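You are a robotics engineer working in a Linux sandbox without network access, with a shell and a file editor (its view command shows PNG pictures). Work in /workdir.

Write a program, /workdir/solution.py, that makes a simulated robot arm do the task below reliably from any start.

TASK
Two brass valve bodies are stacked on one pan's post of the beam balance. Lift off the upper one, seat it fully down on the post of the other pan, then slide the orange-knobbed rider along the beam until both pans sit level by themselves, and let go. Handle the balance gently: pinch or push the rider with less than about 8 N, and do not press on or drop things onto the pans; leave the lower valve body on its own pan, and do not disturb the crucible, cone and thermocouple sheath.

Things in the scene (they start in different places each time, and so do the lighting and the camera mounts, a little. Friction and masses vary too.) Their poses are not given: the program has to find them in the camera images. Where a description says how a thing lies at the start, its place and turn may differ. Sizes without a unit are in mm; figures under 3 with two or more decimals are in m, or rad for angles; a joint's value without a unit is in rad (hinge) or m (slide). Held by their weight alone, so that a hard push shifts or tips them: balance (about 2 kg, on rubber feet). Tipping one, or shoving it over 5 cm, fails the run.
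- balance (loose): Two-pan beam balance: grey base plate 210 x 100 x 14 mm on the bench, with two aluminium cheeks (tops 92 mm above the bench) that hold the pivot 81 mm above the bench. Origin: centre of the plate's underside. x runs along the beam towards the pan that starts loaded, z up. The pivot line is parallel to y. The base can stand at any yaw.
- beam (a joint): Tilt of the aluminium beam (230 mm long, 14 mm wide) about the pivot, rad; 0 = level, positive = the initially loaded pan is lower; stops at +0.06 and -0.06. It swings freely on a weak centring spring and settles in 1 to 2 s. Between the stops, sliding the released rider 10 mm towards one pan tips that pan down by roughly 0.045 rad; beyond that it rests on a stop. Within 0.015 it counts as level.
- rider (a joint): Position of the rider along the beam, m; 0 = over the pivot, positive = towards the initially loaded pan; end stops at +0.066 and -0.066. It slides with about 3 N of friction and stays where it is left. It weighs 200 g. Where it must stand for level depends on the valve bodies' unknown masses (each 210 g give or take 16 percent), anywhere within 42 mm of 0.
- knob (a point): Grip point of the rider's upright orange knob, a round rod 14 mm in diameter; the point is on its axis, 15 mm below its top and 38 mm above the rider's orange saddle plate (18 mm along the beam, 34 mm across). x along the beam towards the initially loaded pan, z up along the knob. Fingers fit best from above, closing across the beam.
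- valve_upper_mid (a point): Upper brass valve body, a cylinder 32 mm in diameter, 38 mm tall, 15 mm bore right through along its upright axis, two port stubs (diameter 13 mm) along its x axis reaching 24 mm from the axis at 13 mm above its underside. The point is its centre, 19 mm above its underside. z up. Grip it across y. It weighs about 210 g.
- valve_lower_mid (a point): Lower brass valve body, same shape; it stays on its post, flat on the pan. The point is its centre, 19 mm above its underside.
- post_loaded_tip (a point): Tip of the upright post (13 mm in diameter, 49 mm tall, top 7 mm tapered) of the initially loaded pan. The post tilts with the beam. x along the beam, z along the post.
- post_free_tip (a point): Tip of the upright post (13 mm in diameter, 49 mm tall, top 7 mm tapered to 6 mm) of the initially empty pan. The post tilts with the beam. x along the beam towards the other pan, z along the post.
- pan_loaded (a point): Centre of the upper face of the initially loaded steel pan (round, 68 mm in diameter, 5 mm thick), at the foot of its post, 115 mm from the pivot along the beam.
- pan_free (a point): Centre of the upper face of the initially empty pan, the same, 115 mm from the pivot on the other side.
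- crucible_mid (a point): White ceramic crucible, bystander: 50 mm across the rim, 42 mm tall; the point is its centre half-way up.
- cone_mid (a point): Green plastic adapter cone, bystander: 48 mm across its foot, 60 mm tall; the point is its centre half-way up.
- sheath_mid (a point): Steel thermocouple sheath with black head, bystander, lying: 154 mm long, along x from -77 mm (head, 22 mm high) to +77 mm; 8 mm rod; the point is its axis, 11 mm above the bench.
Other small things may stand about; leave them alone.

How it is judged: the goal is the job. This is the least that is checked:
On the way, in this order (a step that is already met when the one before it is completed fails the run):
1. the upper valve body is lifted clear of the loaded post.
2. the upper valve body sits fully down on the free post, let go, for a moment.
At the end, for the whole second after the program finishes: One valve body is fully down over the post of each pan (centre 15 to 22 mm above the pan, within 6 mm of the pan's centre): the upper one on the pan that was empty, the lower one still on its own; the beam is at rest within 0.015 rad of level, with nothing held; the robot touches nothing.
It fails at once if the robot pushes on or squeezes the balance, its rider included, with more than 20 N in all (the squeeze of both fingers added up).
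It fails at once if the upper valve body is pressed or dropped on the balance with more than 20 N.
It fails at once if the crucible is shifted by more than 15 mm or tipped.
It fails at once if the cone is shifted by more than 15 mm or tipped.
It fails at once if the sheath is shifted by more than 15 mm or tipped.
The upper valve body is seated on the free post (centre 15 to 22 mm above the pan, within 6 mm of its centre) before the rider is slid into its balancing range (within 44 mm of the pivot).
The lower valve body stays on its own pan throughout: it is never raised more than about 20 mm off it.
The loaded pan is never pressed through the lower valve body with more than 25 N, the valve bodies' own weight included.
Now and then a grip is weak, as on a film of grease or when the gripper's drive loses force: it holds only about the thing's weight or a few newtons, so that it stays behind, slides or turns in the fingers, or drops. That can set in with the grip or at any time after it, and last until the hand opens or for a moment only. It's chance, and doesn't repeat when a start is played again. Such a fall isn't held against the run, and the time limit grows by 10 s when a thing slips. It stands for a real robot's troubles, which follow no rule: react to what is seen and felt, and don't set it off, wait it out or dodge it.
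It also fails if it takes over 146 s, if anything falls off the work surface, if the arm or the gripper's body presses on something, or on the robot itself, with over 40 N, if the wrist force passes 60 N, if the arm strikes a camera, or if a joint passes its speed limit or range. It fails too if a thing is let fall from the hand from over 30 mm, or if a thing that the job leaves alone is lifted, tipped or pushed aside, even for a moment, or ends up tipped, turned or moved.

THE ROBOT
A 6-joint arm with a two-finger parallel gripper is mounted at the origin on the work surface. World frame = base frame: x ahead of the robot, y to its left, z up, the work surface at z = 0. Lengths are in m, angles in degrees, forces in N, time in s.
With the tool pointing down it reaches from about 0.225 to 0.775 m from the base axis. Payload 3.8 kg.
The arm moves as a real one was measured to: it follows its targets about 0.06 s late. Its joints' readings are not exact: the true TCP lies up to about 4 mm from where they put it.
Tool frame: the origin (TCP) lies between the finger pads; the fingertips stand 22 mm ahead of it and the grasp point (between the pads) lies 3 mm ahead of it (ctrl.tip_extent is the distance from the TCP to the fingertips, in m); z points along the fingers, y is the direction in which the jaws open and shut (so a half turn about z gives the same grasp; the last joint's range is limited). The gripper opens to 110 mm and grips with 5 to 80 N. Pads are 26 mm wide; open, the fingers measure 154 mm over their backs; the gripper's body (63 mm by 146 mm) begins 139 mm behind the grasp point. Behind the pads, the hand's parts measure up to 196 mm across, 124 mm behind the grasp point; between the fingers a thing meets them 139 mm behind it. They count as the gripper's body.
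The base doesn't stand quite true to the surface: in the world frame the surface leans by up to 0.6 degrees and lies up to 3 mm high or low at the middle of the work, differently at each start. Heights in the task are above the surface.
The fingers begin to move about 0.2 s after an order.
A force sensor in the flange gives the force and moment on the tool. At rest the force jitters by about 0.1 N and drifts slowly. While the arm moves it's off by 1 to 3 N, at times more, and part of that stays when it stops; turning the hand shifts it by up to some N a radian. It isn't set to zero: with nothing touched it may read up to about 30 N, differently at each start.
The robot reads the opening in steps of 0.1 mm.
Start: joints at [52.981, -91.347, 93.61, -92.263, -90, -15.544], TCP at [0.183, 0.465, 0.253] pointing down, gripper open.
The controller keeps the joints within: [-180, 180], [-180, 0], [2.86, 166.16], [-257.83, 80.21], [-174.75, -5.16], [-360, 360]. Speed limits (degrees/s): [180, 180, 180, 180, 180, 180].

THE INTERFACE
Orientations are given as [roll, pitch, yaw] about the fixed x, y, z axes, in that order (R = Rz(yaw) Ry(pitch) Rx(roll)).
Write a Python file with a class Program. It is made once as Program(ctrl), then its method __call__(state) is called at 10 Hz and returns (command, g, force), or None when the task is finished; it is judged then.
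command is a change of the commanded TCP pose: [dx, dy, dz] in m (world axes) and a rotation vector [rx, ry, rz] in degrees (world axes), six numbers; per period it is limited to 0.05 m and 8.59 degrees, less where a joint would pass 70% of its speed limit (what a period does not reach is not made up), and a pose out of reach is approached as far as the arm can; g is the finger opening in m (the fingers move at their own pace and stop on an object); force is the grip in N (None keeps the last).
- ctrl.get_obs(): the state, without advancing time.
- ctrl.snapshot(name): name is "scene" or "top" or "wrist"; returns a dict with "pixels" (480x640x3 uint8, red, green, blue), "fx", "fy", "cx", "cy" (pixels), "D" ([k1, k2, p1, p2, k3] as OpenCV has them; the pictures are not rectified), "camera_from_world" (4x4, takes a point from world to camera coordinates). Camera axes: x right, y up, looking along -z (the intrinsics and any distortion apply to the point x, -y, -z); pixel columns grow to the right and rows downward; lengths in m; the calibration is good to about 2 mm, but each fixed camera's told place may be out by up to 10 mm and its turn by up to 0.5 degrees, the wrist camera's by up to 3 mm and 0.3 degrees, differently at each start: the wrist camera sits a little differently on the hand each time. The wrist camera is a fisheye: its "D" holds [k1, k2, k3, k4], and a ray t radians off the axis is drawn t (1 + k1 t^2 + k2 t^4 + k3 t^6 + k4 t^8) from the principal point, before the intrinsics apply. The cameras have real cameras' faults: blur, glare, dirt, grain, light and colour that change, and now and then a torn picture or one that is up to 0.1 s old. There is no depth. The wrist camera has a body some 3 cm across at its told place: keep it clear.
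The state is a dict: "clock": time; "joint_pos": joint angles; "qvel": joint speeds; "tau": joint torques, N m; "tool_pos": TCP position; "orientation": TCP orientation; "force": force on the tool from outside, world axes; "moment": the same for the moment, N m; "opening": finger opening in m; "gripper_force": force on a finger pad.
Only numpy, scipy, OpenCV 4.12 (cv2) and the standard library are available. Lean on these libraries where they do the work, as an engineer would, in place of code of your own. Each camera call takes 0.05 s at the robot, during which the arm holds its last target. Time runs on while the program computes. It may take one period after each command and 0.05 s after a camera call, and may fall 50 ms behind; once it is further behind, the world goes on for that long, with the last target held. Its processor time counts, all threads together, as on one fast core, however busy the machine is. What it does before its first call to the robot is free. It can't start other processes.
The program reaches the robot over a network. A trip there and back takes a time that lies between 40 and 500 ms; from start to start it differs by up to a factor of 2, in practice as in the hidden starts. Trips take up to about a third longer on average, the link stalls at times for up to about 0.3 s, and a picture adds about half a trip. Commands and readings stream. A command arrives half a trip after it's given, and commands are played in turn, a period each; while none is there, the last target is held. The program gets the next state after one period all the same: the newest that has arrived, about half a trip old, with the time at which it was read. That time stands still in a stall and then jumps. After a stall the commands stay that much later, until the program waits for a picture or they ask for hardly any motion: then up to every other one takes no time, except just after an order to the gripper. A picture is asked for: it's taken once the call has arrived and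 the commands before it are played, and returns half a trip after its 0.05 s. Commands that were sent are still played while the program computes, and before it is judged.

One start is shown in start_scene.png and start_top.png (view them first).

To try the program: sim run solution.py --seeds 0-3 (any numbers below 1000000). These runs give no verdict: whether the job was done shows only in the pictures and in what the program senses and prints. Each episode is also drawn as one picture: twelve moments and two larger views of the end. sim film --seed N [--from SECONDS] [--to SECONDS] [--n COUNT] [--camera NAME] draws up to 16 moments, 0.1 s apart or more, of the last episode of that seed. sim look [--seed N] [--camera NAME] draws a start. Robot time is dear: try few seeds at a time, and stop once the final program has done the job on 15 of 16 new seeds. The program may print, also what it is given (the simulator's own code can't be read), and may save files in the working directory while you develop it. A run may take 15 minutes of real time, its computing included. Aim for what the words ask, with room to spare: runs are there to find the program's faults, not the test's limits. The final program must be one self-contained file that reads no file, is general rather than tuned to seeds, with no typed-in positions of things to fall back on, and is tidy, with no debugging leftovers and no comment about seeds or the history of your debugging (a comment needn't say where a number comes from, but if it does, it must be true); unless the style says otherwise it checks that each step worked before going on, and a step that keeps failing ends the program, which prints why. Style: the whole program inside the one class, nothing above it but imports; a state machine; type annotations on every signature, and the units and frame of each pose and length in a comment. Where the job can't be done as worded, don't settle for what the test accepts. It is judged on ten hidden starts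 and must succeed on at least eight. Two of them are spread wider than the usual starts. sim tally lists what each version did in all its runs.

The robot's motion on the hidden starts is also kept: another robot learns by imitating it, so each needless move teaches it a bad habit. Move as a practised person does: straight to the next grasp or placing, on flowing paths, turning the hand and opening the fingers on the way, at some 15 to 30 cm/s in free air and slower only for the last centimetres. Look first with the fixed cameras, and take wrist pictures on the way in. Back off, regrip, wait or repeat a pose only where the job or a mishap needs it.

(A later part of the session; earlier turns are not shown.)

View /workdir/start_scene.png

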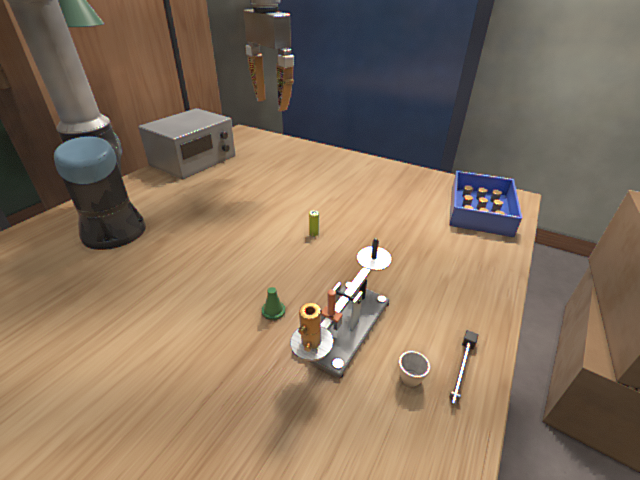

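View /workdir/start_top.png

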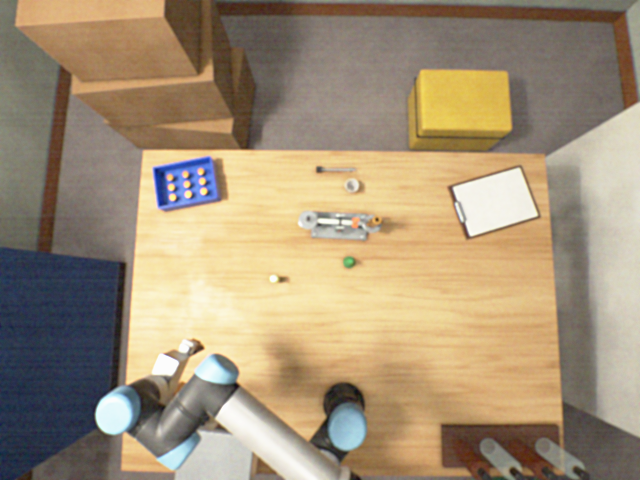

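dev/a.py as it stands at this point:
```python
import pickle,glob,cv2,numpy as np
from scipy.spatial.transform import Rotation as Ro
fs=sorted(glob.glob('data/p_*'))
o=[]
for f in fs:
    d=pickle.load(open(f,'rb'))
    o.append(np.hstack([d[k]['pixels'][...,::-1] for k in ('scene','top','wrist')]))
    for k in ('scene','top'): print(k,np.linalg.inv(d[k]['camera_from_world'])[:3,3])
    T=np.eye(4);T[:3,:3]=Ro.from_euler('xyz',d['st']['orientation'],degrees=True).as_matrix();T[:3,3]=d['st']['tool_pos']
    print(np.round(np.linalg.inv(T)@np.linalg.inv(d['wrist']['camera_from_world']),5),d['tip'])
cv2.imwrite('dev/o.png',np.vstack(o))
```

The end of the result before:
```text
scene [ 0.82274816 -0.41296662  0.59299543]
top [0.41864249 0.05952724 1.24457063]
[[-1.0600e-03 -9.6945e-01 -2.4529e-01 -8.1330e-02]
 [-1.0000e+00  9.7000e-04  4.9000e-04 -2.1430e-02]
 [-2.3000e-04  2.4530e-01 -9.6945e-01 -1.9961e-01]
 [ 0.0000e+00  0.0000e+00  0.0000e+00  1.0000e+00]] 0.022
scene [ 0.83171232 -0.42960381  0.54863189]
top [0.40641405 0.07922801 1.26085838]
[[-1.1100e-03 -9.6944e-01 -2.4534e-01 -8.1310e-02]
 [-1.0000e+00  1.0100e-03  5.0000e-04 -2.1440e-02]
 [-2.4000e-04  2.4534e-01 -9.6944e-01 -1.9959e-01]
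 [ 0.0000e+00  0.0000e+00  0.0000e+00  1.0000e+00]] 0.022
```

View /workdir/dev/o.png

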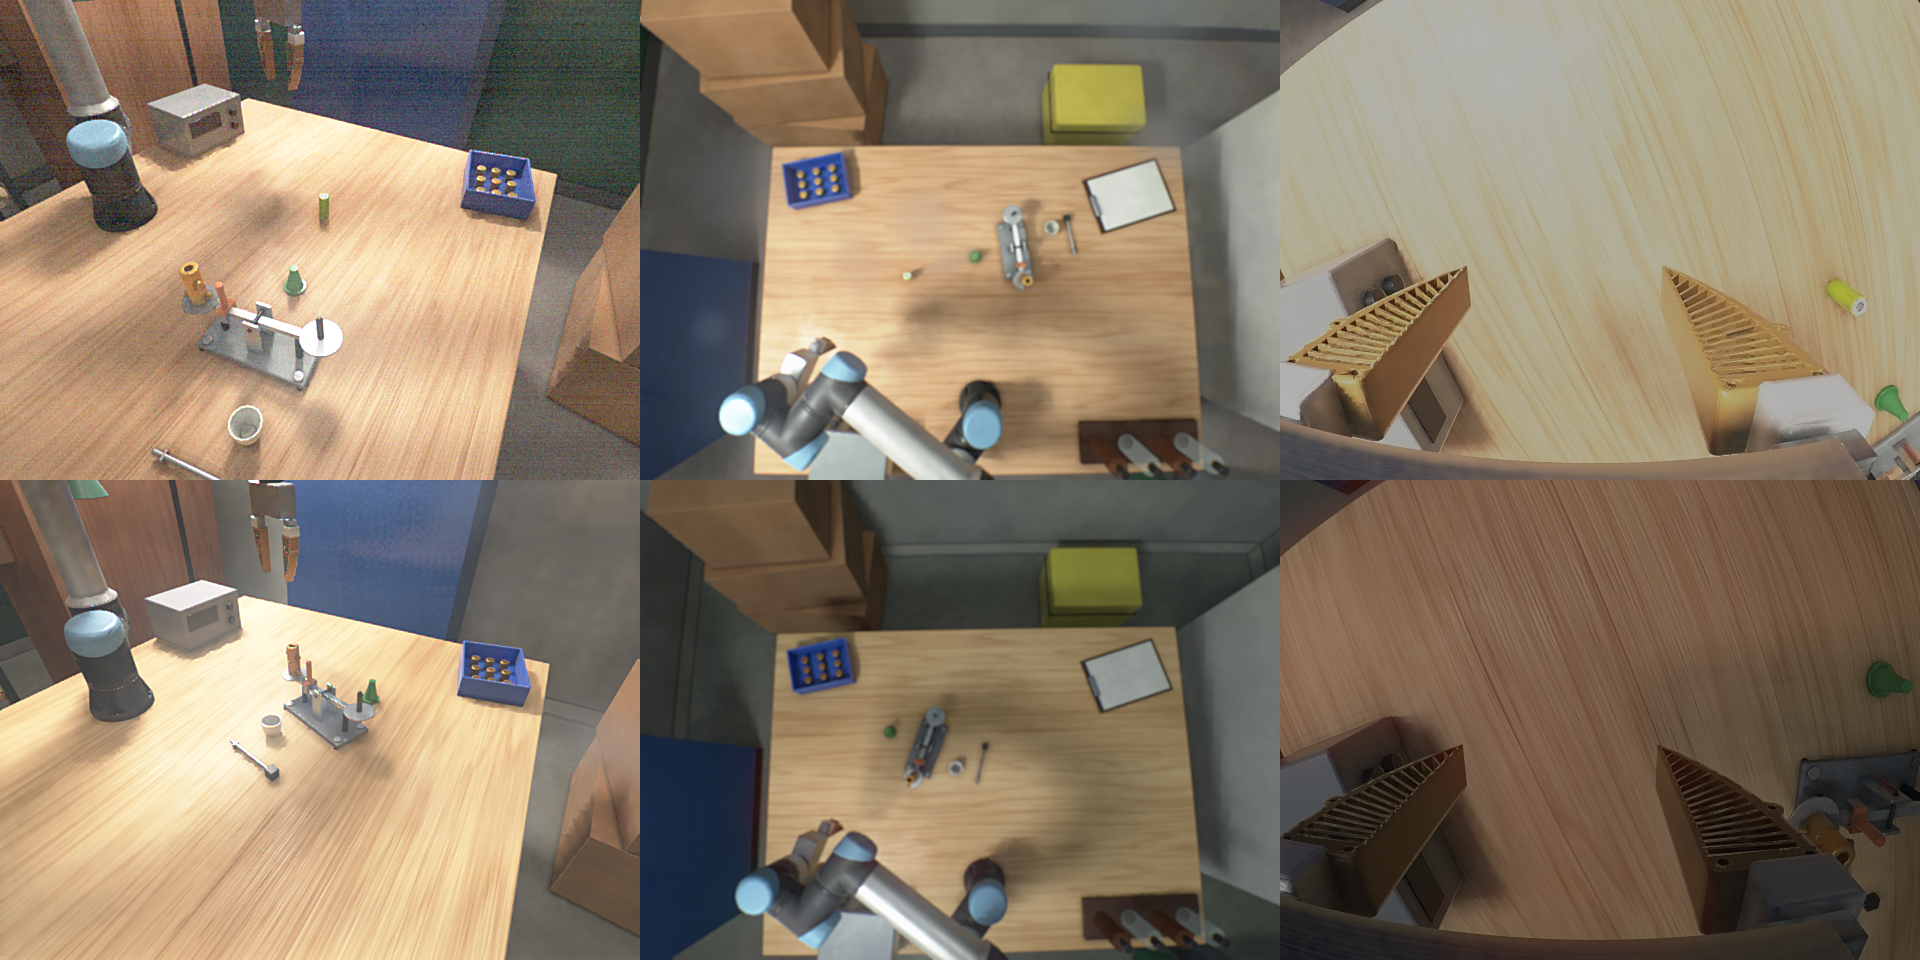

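```bash
cd /workdir; cat > dev/lib.py <<'E'
import numpy as np, cv2
from scipy.spatial.transform import Rotation as Ro
def project(shot, P, fish):
    T=shot['camera_from_world']; q=(P@T[:3,:3].T+T[:3,3])*[1,-1,-1]
    x,y=q[...,0]/q[...,2],q[...,1]/q[...,2]; r=np.hypot(x,y)+1e-12; D=shot['D']
    if fish:
        t=np.arctan(r); s=t*(1+D[0]*t**2+D[1]*t**4)/r
    else: s=1+D[0]*r*r+D[1]*r**4
    return np.stack([shot['fx']*x*s+shot['cx'],shot['fy']*y*s+shot['cy']],-1)
def cues(pix):
    L=np.log(cv2.GaussianBlur(pix.astype(np.float32),(0,0),1.0)+8)
    f=np.stack([L[...,2]-L[...,0], L[...,0]-L[...,1], L[...,1]-L[...,2]],-1)
    small=cv2.resize(f,(80,60),interpolation=cv2.INTER_AREA)
    from scipy.ndimage import median_filter
    bg=cv2.resize(median_filter(small,size=(15,15,1)),(640,480))
    d=f-bg
    grey=np.clip(d[...,0]/np.maximum(-0.6*bg[...,0],0.1),0,1)
    red=np.clip(d[...,1]/0.25,0,1)
    brass=np.clip(d[...,2]/0.25,0,1)
    return grey,red,brass
def coarse(shots):
    step=0.005
    xs=np.arange(0.10,0.95,step); ys=np.arange(-0.6,0.6,step)
    X,Y=np.meshgrid(xs,ys,indexing='ij')
    terms=[]
    plate=[(x,y) for x in np.linspace(-.09,.09,7) for y in(-.038,0,.038)]
    ring=[(x,y) for x in np.linspace(-.09,.09,7) for y in(-.085,.085)]+[(x,y) for x in(-.19,.19) for y in(-.04,0,.04)]
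    pan=[(-.115+.022*np.cos(a),.022*np.sin(a)) for a in np.arange(6)*np.pi/3]
    for s in shots:
        g,r,b=cues(s['pixels'])
        for m,z,pts,w in((g,.014,plate,1),(g,.014,ring,-1),(g,.1,pan,.5),(r,.115,[(.058,0)],.5),(b,.14,[(.118,0)],.5)):
            uv=project(s,np.stack([X,Y,np.full_like(X,z)],-1),False).astype(np.float32)
            im=cv2.remap(m,uv[...,0],uv[...,1],cv2.INTER_LINEAR)
            if len(pts)==1: im=cv2.dilate(im,np.ones((3,3)))
            im=cv2.GaussianBlur(im,(0,0),1.2)
            terms.append((im*w/len(pts),np.array(pts)))
    m=42;best=[]
    for yaw in np.radians(np.arange(0,360,4)):
        R=np.array([[np.cos(yaw),-np.sin(yaw)],[np.sin(yaw),np.cos(yaw)]])
        S=np.zeros((len(xs)-2*m,len(ys)-2*m),np.float32)
        for im,pts in terms:
            for i,j in np.rint(pts@R.T/step).astype(int)+m:
                S+=im[i:i+S.shape[0],j:j+S.shape[1]]
        i,j=np.unravel_index(S.argmax(),S.shape)
        best.append((S[i,j],xs[i+m],ys[j+m],yaw))
    best=np.array(best);k=best[:,0].argmax()
    opp=best[np.abs((best[:,3]-best[k,3]+np.pi)%(2*np.pi)-np.pi)>0.6,0].max()
    return best[k],opp
E
cat > dev/a.py <<'E'
import pickle,glob,time,sys
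sys.path.insert(0,'dev')
from lib import *
for f in sorted(glob.glob('data/p_*')):
    d=pickle.load(open(f,'rb'));t=time.time()
    print(coarse([d['top'],d['scene']]),time.time()-t,coarse([d['top']]),coarse([d['scene']]))
E
python3 dev/a.py
cat dev/lib.py > dev/survey.py; cat >> dev/survey.py <<'E'
import pickle,time
class Program:
    def __init__(s,c):
        s.c=c; s.g=s.run(); s.op=0.11
    def __call__(s,st):
        s.st=st
        return next(s.g,None)
    def move(s,p,R):
        dp=p-s.p; dr=(R*s.R.inv()).as_rotvec()
        n=int(max(np.linalg.norm(dp)/0.2,np.linalg.norm(dr)/0.9,0.5)*10)+1
        u=np.linspace(0,1,n+1);u=u*u*(3-2*u)
        for d in np.diff(u): yield np.r_[dp*d,np.degrees(dr)*d],s.op,None
        s.p,s.R=p,R
        for i in range(2): yield np.zeros(6),s.op,None
    def run(s):
        s.p=np.array(s.st['tool_pos']);s.R=Ro.from_euler('xyz',s.st['orientation'],degrees=True)
        D={'top':s.c.snapshot('top'),'scene':s.c.snapshot('scene'),'w':[]}
        b,o=coarse([D['top'],D['scene']]);print(b,o);D['b']=b
        B=Ro.from_euler('z',b[3]);O=np.array([b[1],b[2],0])
        y0=s.st['orientation'][2]
        base=np.degrees(b[3])+90; base=(base-y0+90)%180-90+y0
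        for (x,y,z,dy,op) in [(0,0,.25,0,.11),(0,0,.19,0,.11),(.115,0,.2,0,.06),(-.115,0,.19,0,.032),(-.115,0,.19,90,.032),(0,0,.21,90,.11),(.115,0,.2,90,.06),(0,0,.19,180,.02)]:
            s.op=op
            yield from s.move(O+B.apply([x,y,z]),Ro.from_euler('xyz',[180,0,base+dy],degrees=True))
            w=s.c.snapshot('wrist');w['st']=s.c.get_obs();D['w'].append(w)
            print(w['st']['clock'],np.round((w['st']['tool_pos']-s.p)*1000,2),w['st']['force'],w['st']['opening'])
        pickle.dump(D,open('/workdir/data/s_%d.pkl'%(time.time()*1000),'wb'))
E
sim run dev/survey.py --seeds 2-3
```

```text
(array([ 4.50846195,  0.54      , -0.135     ,  3.28121899]), np.float64(2.393359422683716)) 0.8193717002868652 (array([ 2.27677393,  0.54      , -0.135     ,  3.28121899]), np.float64(1.303942322731018)) (array([ 2.23168755,  0.54      , -0.135     ,  3.28121899]), np.float64(1.419332504272461))
(array([4.16141796, 0.475     , 0.215     , 2.7925268 ]), np.float64(2.409588098526001)) 0.5832626819610596 (array([2.32382131, 0.475     , 0.215     , 2.7925268 ]), np.float64(1.3328858613967896)) (array([1.91125607, 0.48      , 0.2       , 2.72271363]), np.float64(1.3670625686645508))
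seed 2: ran (19.24 s, 0.09 s of it while the program computed)
  peaks (forces smoothed over 0.04 s; joint_speed as a share of its limit): {'wrist_N': 4.33, 'joint_speed': 0.41}
  printed:
    [ 4.53337049  0.585      -0.065       3.76991118] 2.438443422317505
    5.1167 [0.01 0.02 0.02] [ -0.80194482  -5.85394476 -26.59351109] 0.10996199999999999
    6.4167 [ 0.03 -0.01  0.03] [ -0.36147095  -6.00722244 -26.27790132] 0.10996199999999999
    7.8667 [0.03 0.   0.05] [ -0.8065779   -5.54898944 -26.65797629] 0.060046999999999996
    9.875 [0.02 0.04 0.03] [ -1.27408576  -6.58045467 -26.55468152] 0.032035
    12.4583 [ 0.   -0.02 -0.01] [ -1.90823233  -5.84042757 -26.87761466] 0.032035
    13.8167 [ 0.04 -0.01  0.05] [ -1.77217483  -5.28727981 -26.28707761] 0.10996199999999999
    15.1 [ 0.03 -0.03  0.05] [ -2.31789176  -5.01969438 -26.27086982] 0.060046999999999996
    17.7583 [0.03 0.   0.01] [ -2.44604794  -7.04880777 -26.65794535] 0.019965999999999998
seed 3: ran (22.43 s, 0.11 s of it while the program computed)
  peaks (forces smoothed over 0.04 s; joint_speed as a share of its limit): {'wrist_N': 4.74, 'joint_speed': 0.44}
  printed:
    [ 4.35570574  0.6        -0.005       0.48869219] 2.2385616302490234
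    5.875 [ 0.02 -0.02 -0.01] [8.06807567 0.53188626 0.15564401] 0.10996199999999999
    7.65 [ 0.01 -0.01  0.02] [ 7.98058491 -0.40803302  0.61804069] 0.10996199999999999
    9.3417 [ 0.05 -0.03  0.03] [ 7.27996671 -0.14033168  0.01328065] 0.060046999999999996
    11.6 [ 0.03 -0.02  0.02] [ 8.00972503 -0.26638443 -0.19371141] 0.032035
    14.4917 [ 0.01 -0.   -0.05] [ 7.66539046 -0.42960713  0.47447201] 0.032035
    16.3 [ 0.02 -0.04  0.02] [ 6.97677592 -1.43258961  0.34866234] 0.10996199999999999
    17.95 [ 0.03 -0.03 -0.02] [ 6.89848389 -0.89884518  0.25958237] 0.060046999999999996
    20.875 [ 0.03 -0.02  0.01] [ 8.75217815 -1.29412233  0.18096385] 0.019965999999999998
seed 2 drawn, picture: /workdir/pics/film_4_2.png
seed 3 drawn, picture: /workdir/pics/film_4_3.png
2 run
```

```bash
cd /workdir; cat > dev/a.py <<'E'
import pickle,glob,time,sys
sys.path.insert(0,'dev')
from lib import *
for i,f in enumerate(sorted(glob.glob('data/s_*'))):
    d=pickle.load(open(f,'rb'))
    ims=[w['pixels'][...,::-1] for w in d['w']]+[d['scene']['pixels'][...,::-1]]
    cv2.imwrite('dev/o%d.png'%i,np.vstack([np.hstack(ims[k:k+3]) for k in (0,3,6)]))
E
python3 dev/a.py
```

View /workdir/dev/o0.png

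View /workdir/dev/o1.png

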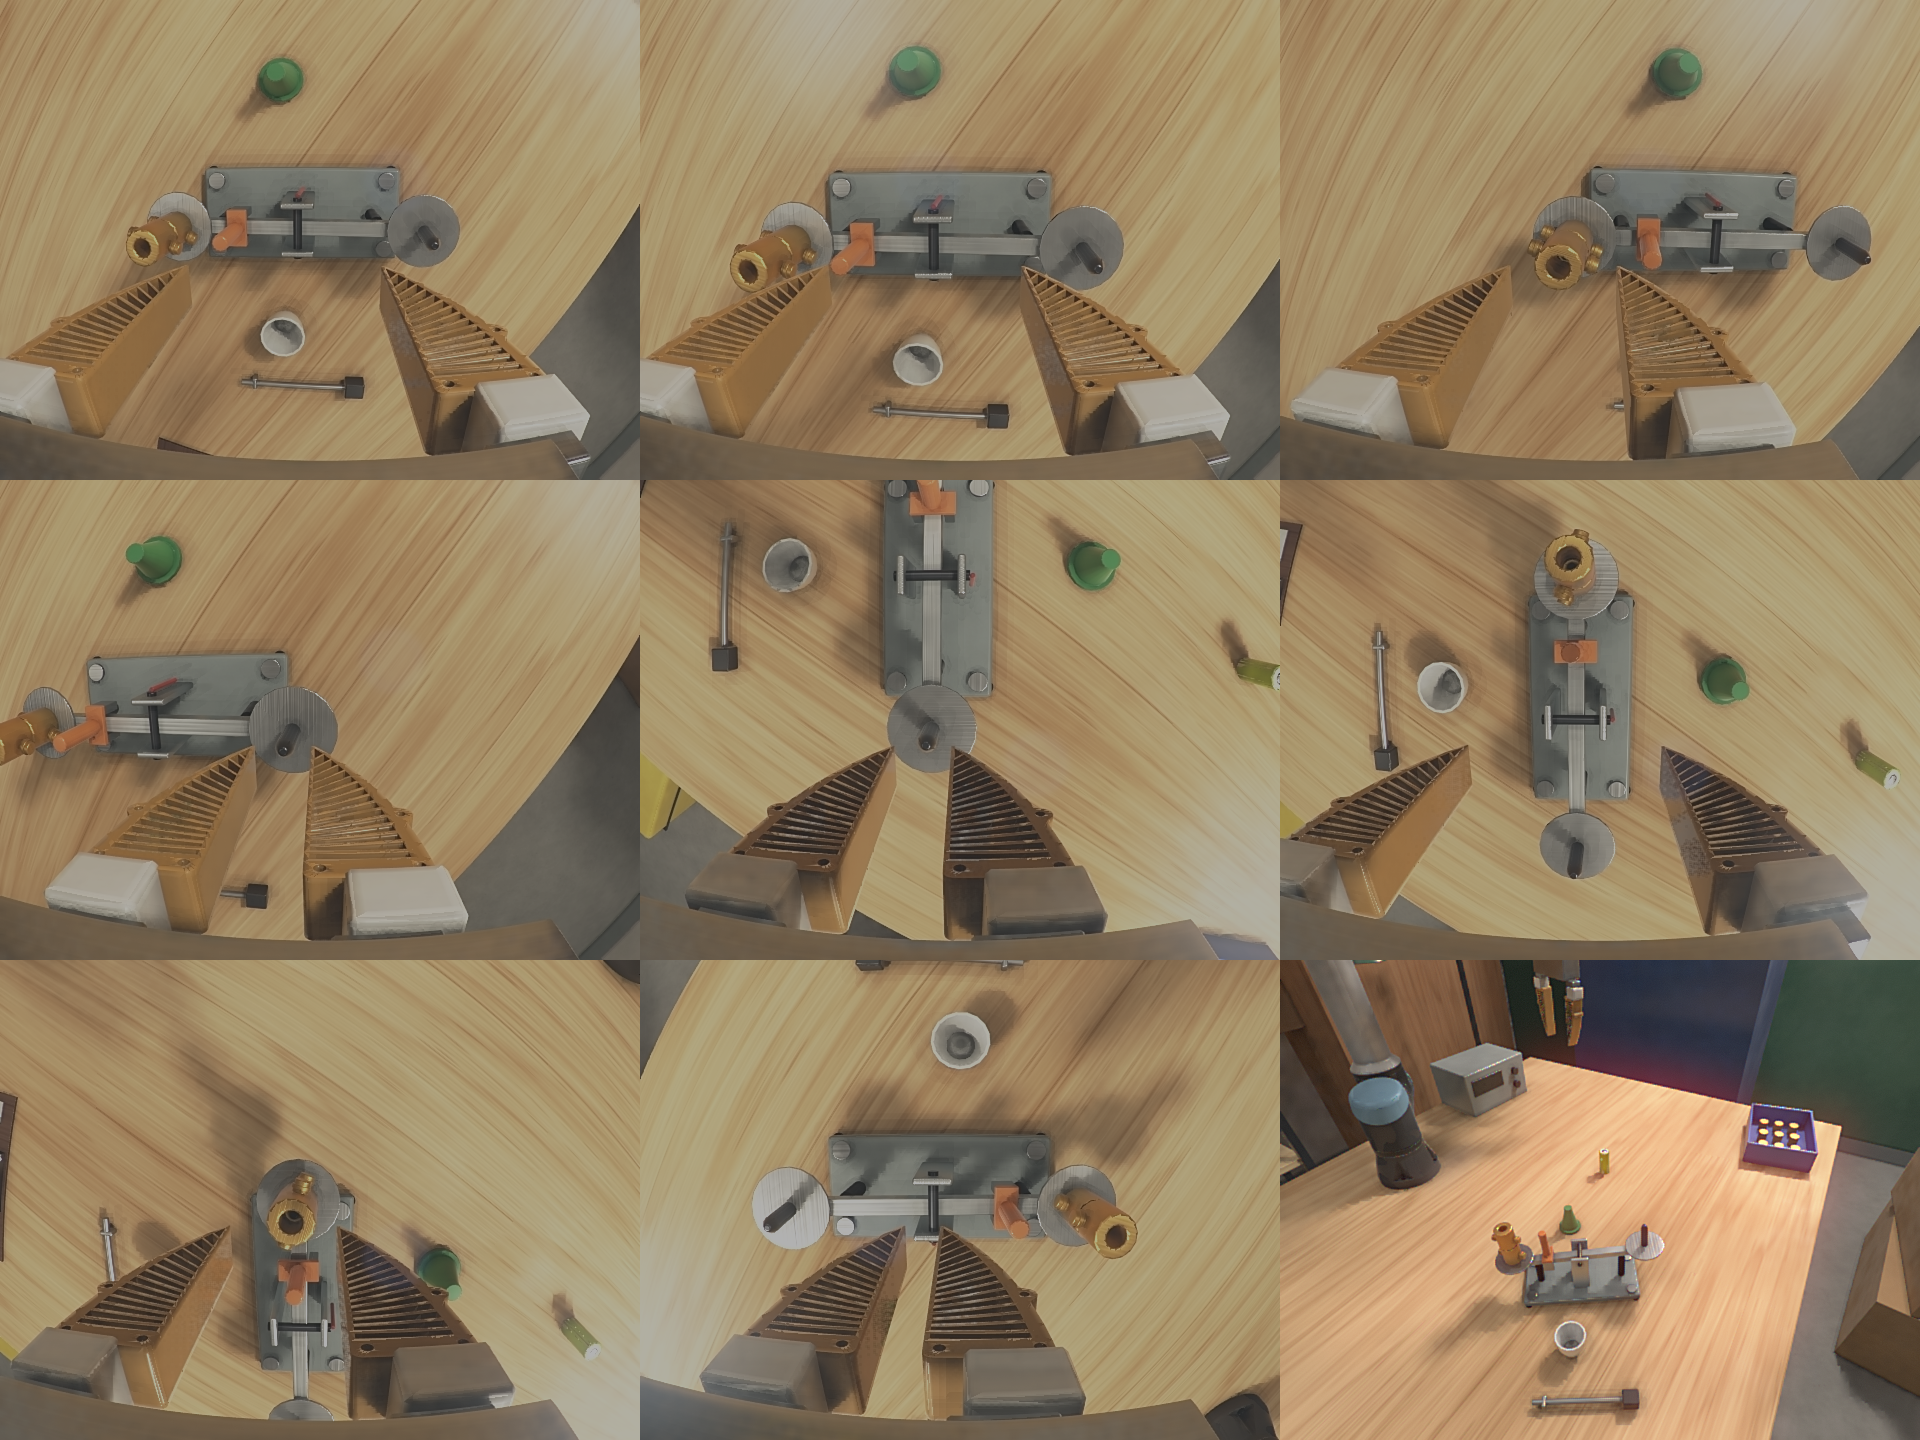

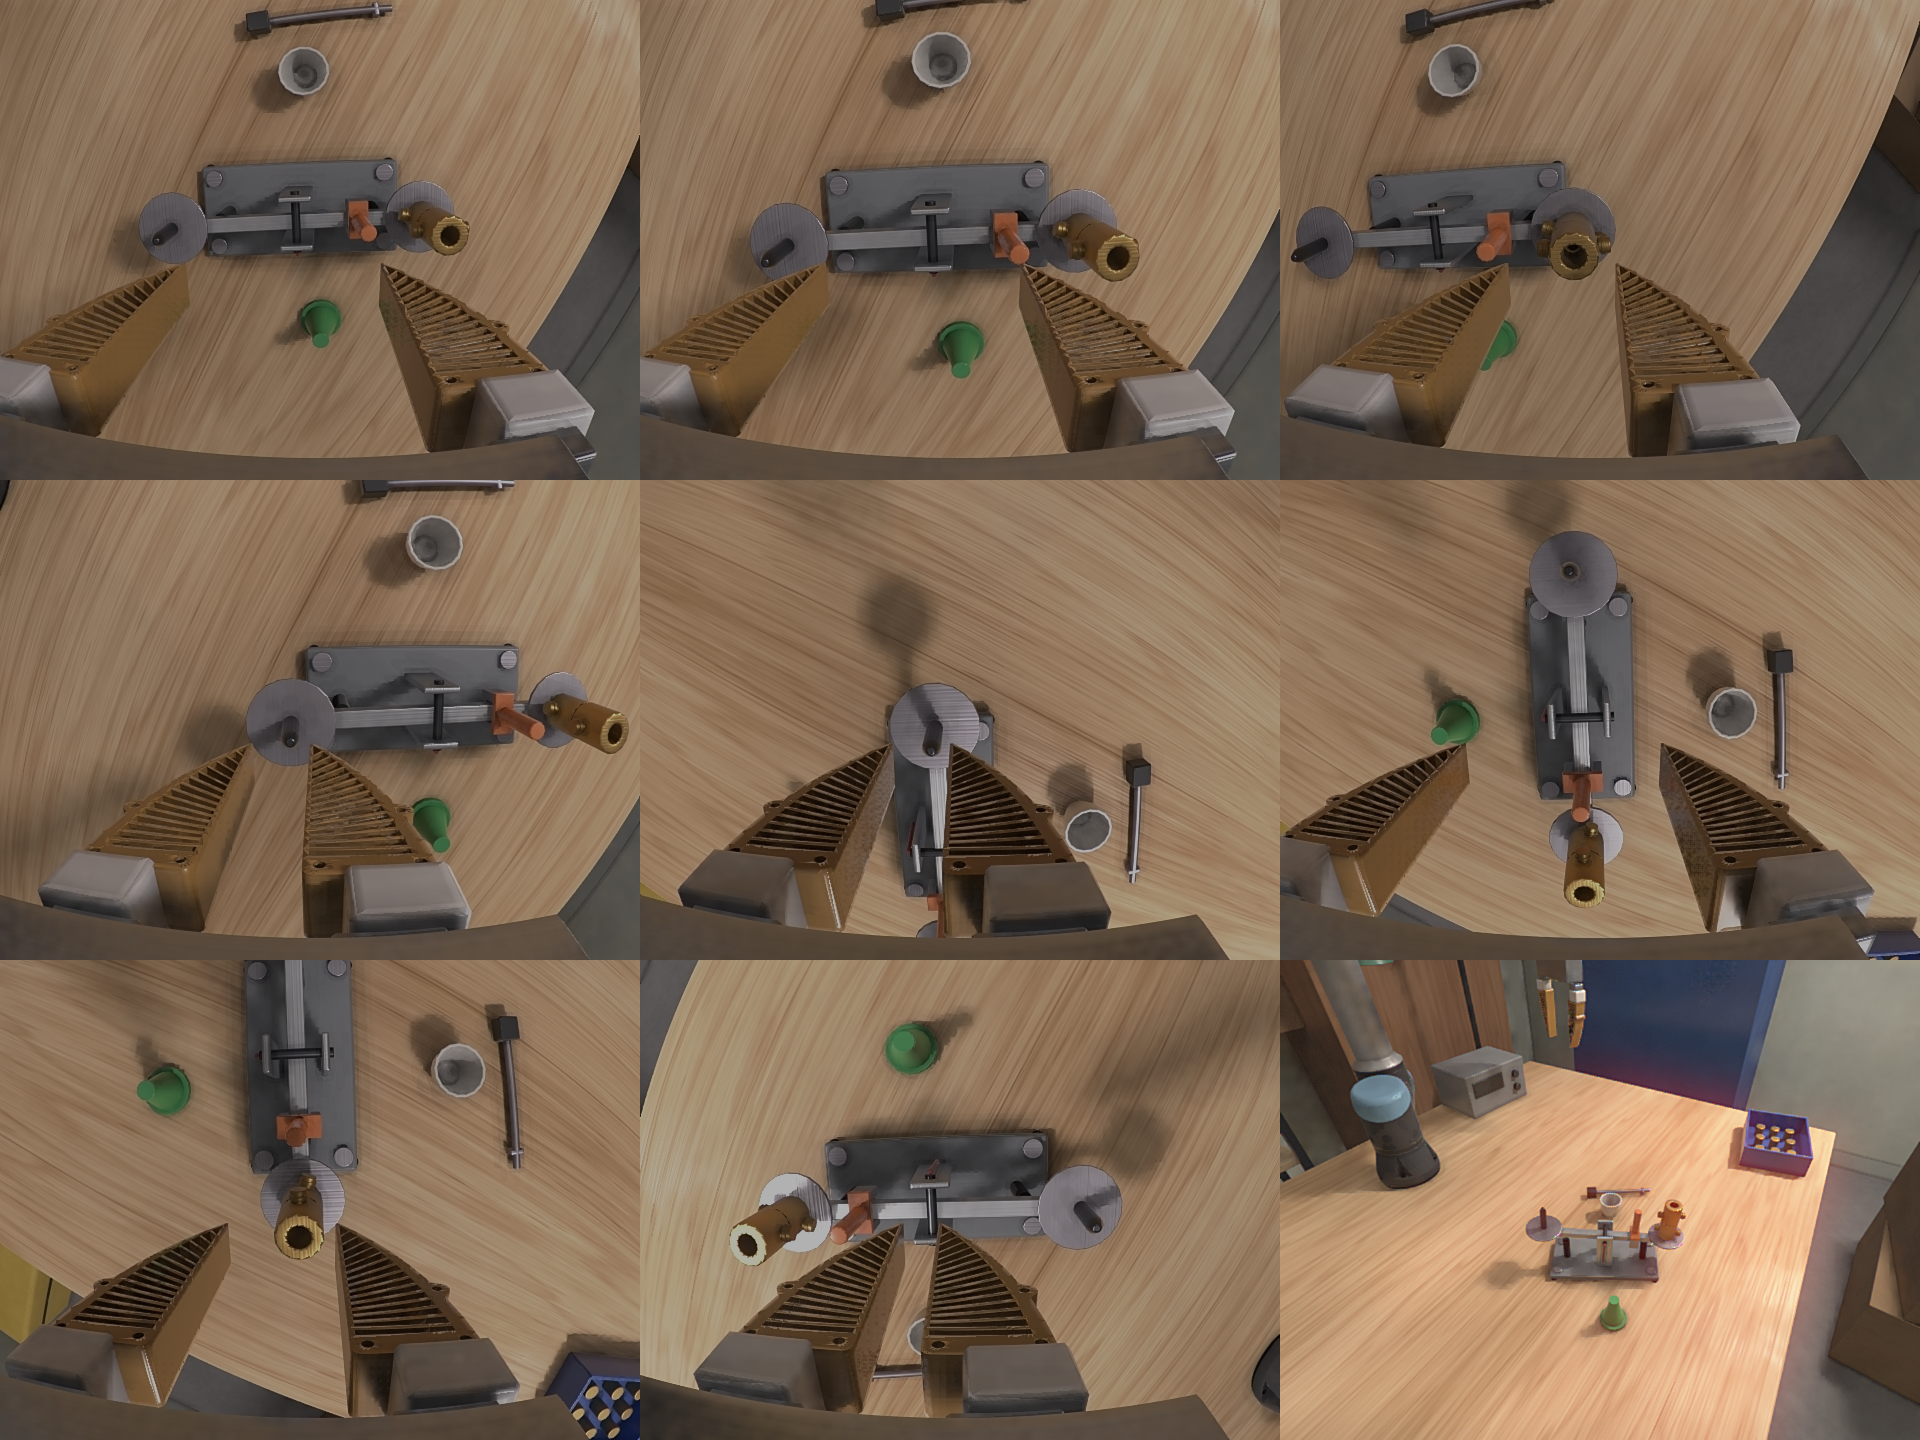

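```bash
cd /workdir; cat > dev/a.py <<'E'
import pickle,glob,time,sys
sys.path.insert(0,'dev')
from lib import *
D=[pickle.load(open(f,'rb')) for f in sorted(glob.glob('data/s_*'))]
def z(im,x,y,w,h,k): return cv2.resize(im[y:y+h,x:x+w,::-1],None,fx=k,fy=k,interpolation=cv2.INTER_CUBIC)
a=z(D[0]['w'][1]['pixels'],70,150,440,160,4);b=z(D[1]['w'][2]['pixels'],0,150,440,160,4)
c=np.hstack([z(D[0]['scene']['pixels'],190,240,220,120,4),z(D[1]['scene']['pixels'],220,220,220,120,4)])
cv2.imwrite('dev/o.png',np.vstack([a,b,c]))
E
python3 dev/a.py
```

View /workdir/dev/o.png

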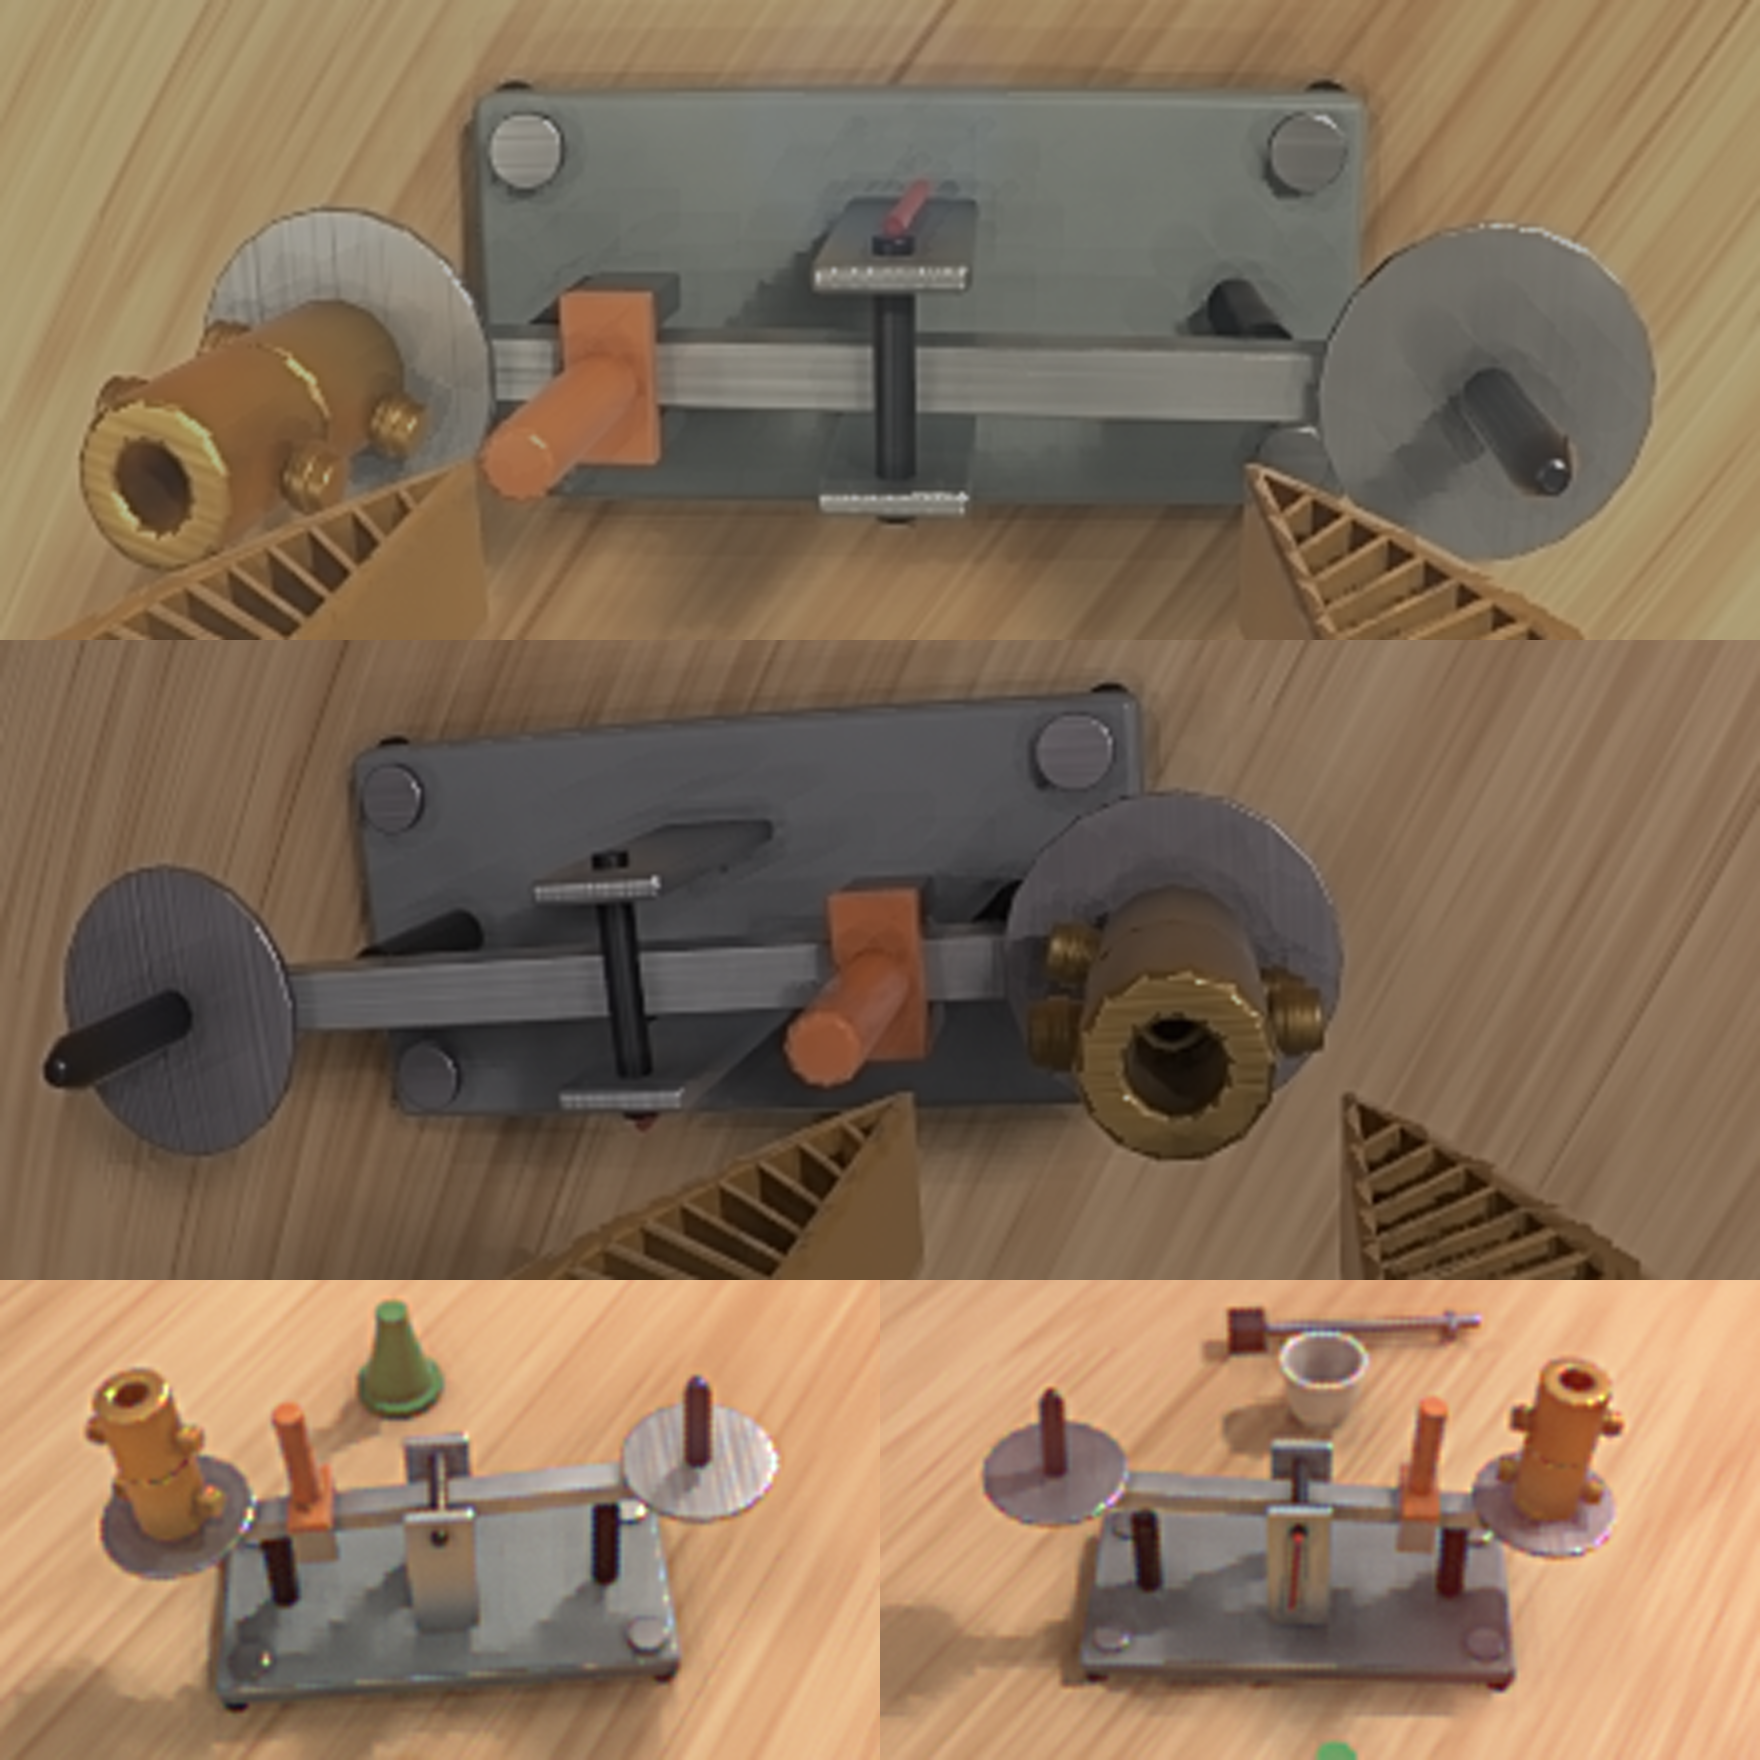

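```bash
cd /workdir; cat > dev/a.py <<'E'
import pickle,glob,time,sys
sys.path.insert(0,'dev')
from lib import *
D=[pickle.load(open(f,'rb')) for f in sorted(glob.glob('data/s_*'))]
def z(im,x,y,w,h,k):
    o=cv2.resize(im[y:y+h,x:x+w,::-1],None,fx=k,fy=k,interpolation=cv2.INTER_CUBIC)
    o=cv2.convertScaleAbs(o,alpha=1.5)
    for u in range(0,640,20):
        for v in range(260,480,20):
            cv2.circle(o,(int((u-x+.5)*k),int((v-y+.5)*k)),1,(255,0,0),-1)
            if u%100==0 and v%40==20: cv2.putText(o,'%d,%d'%(u,v),(int((u-x+.5)*k),int((v-y+.5)*k)),0,.4,(255,0,0))
    return o
cv2.imwrite('dev/o.png',np.vstack([z(D[0]['w'][i]['pixels'],0,250,640,230,3) for i in (5,4)]))
E
python3 dev/a.py
```

View /workdir/dev/o.png

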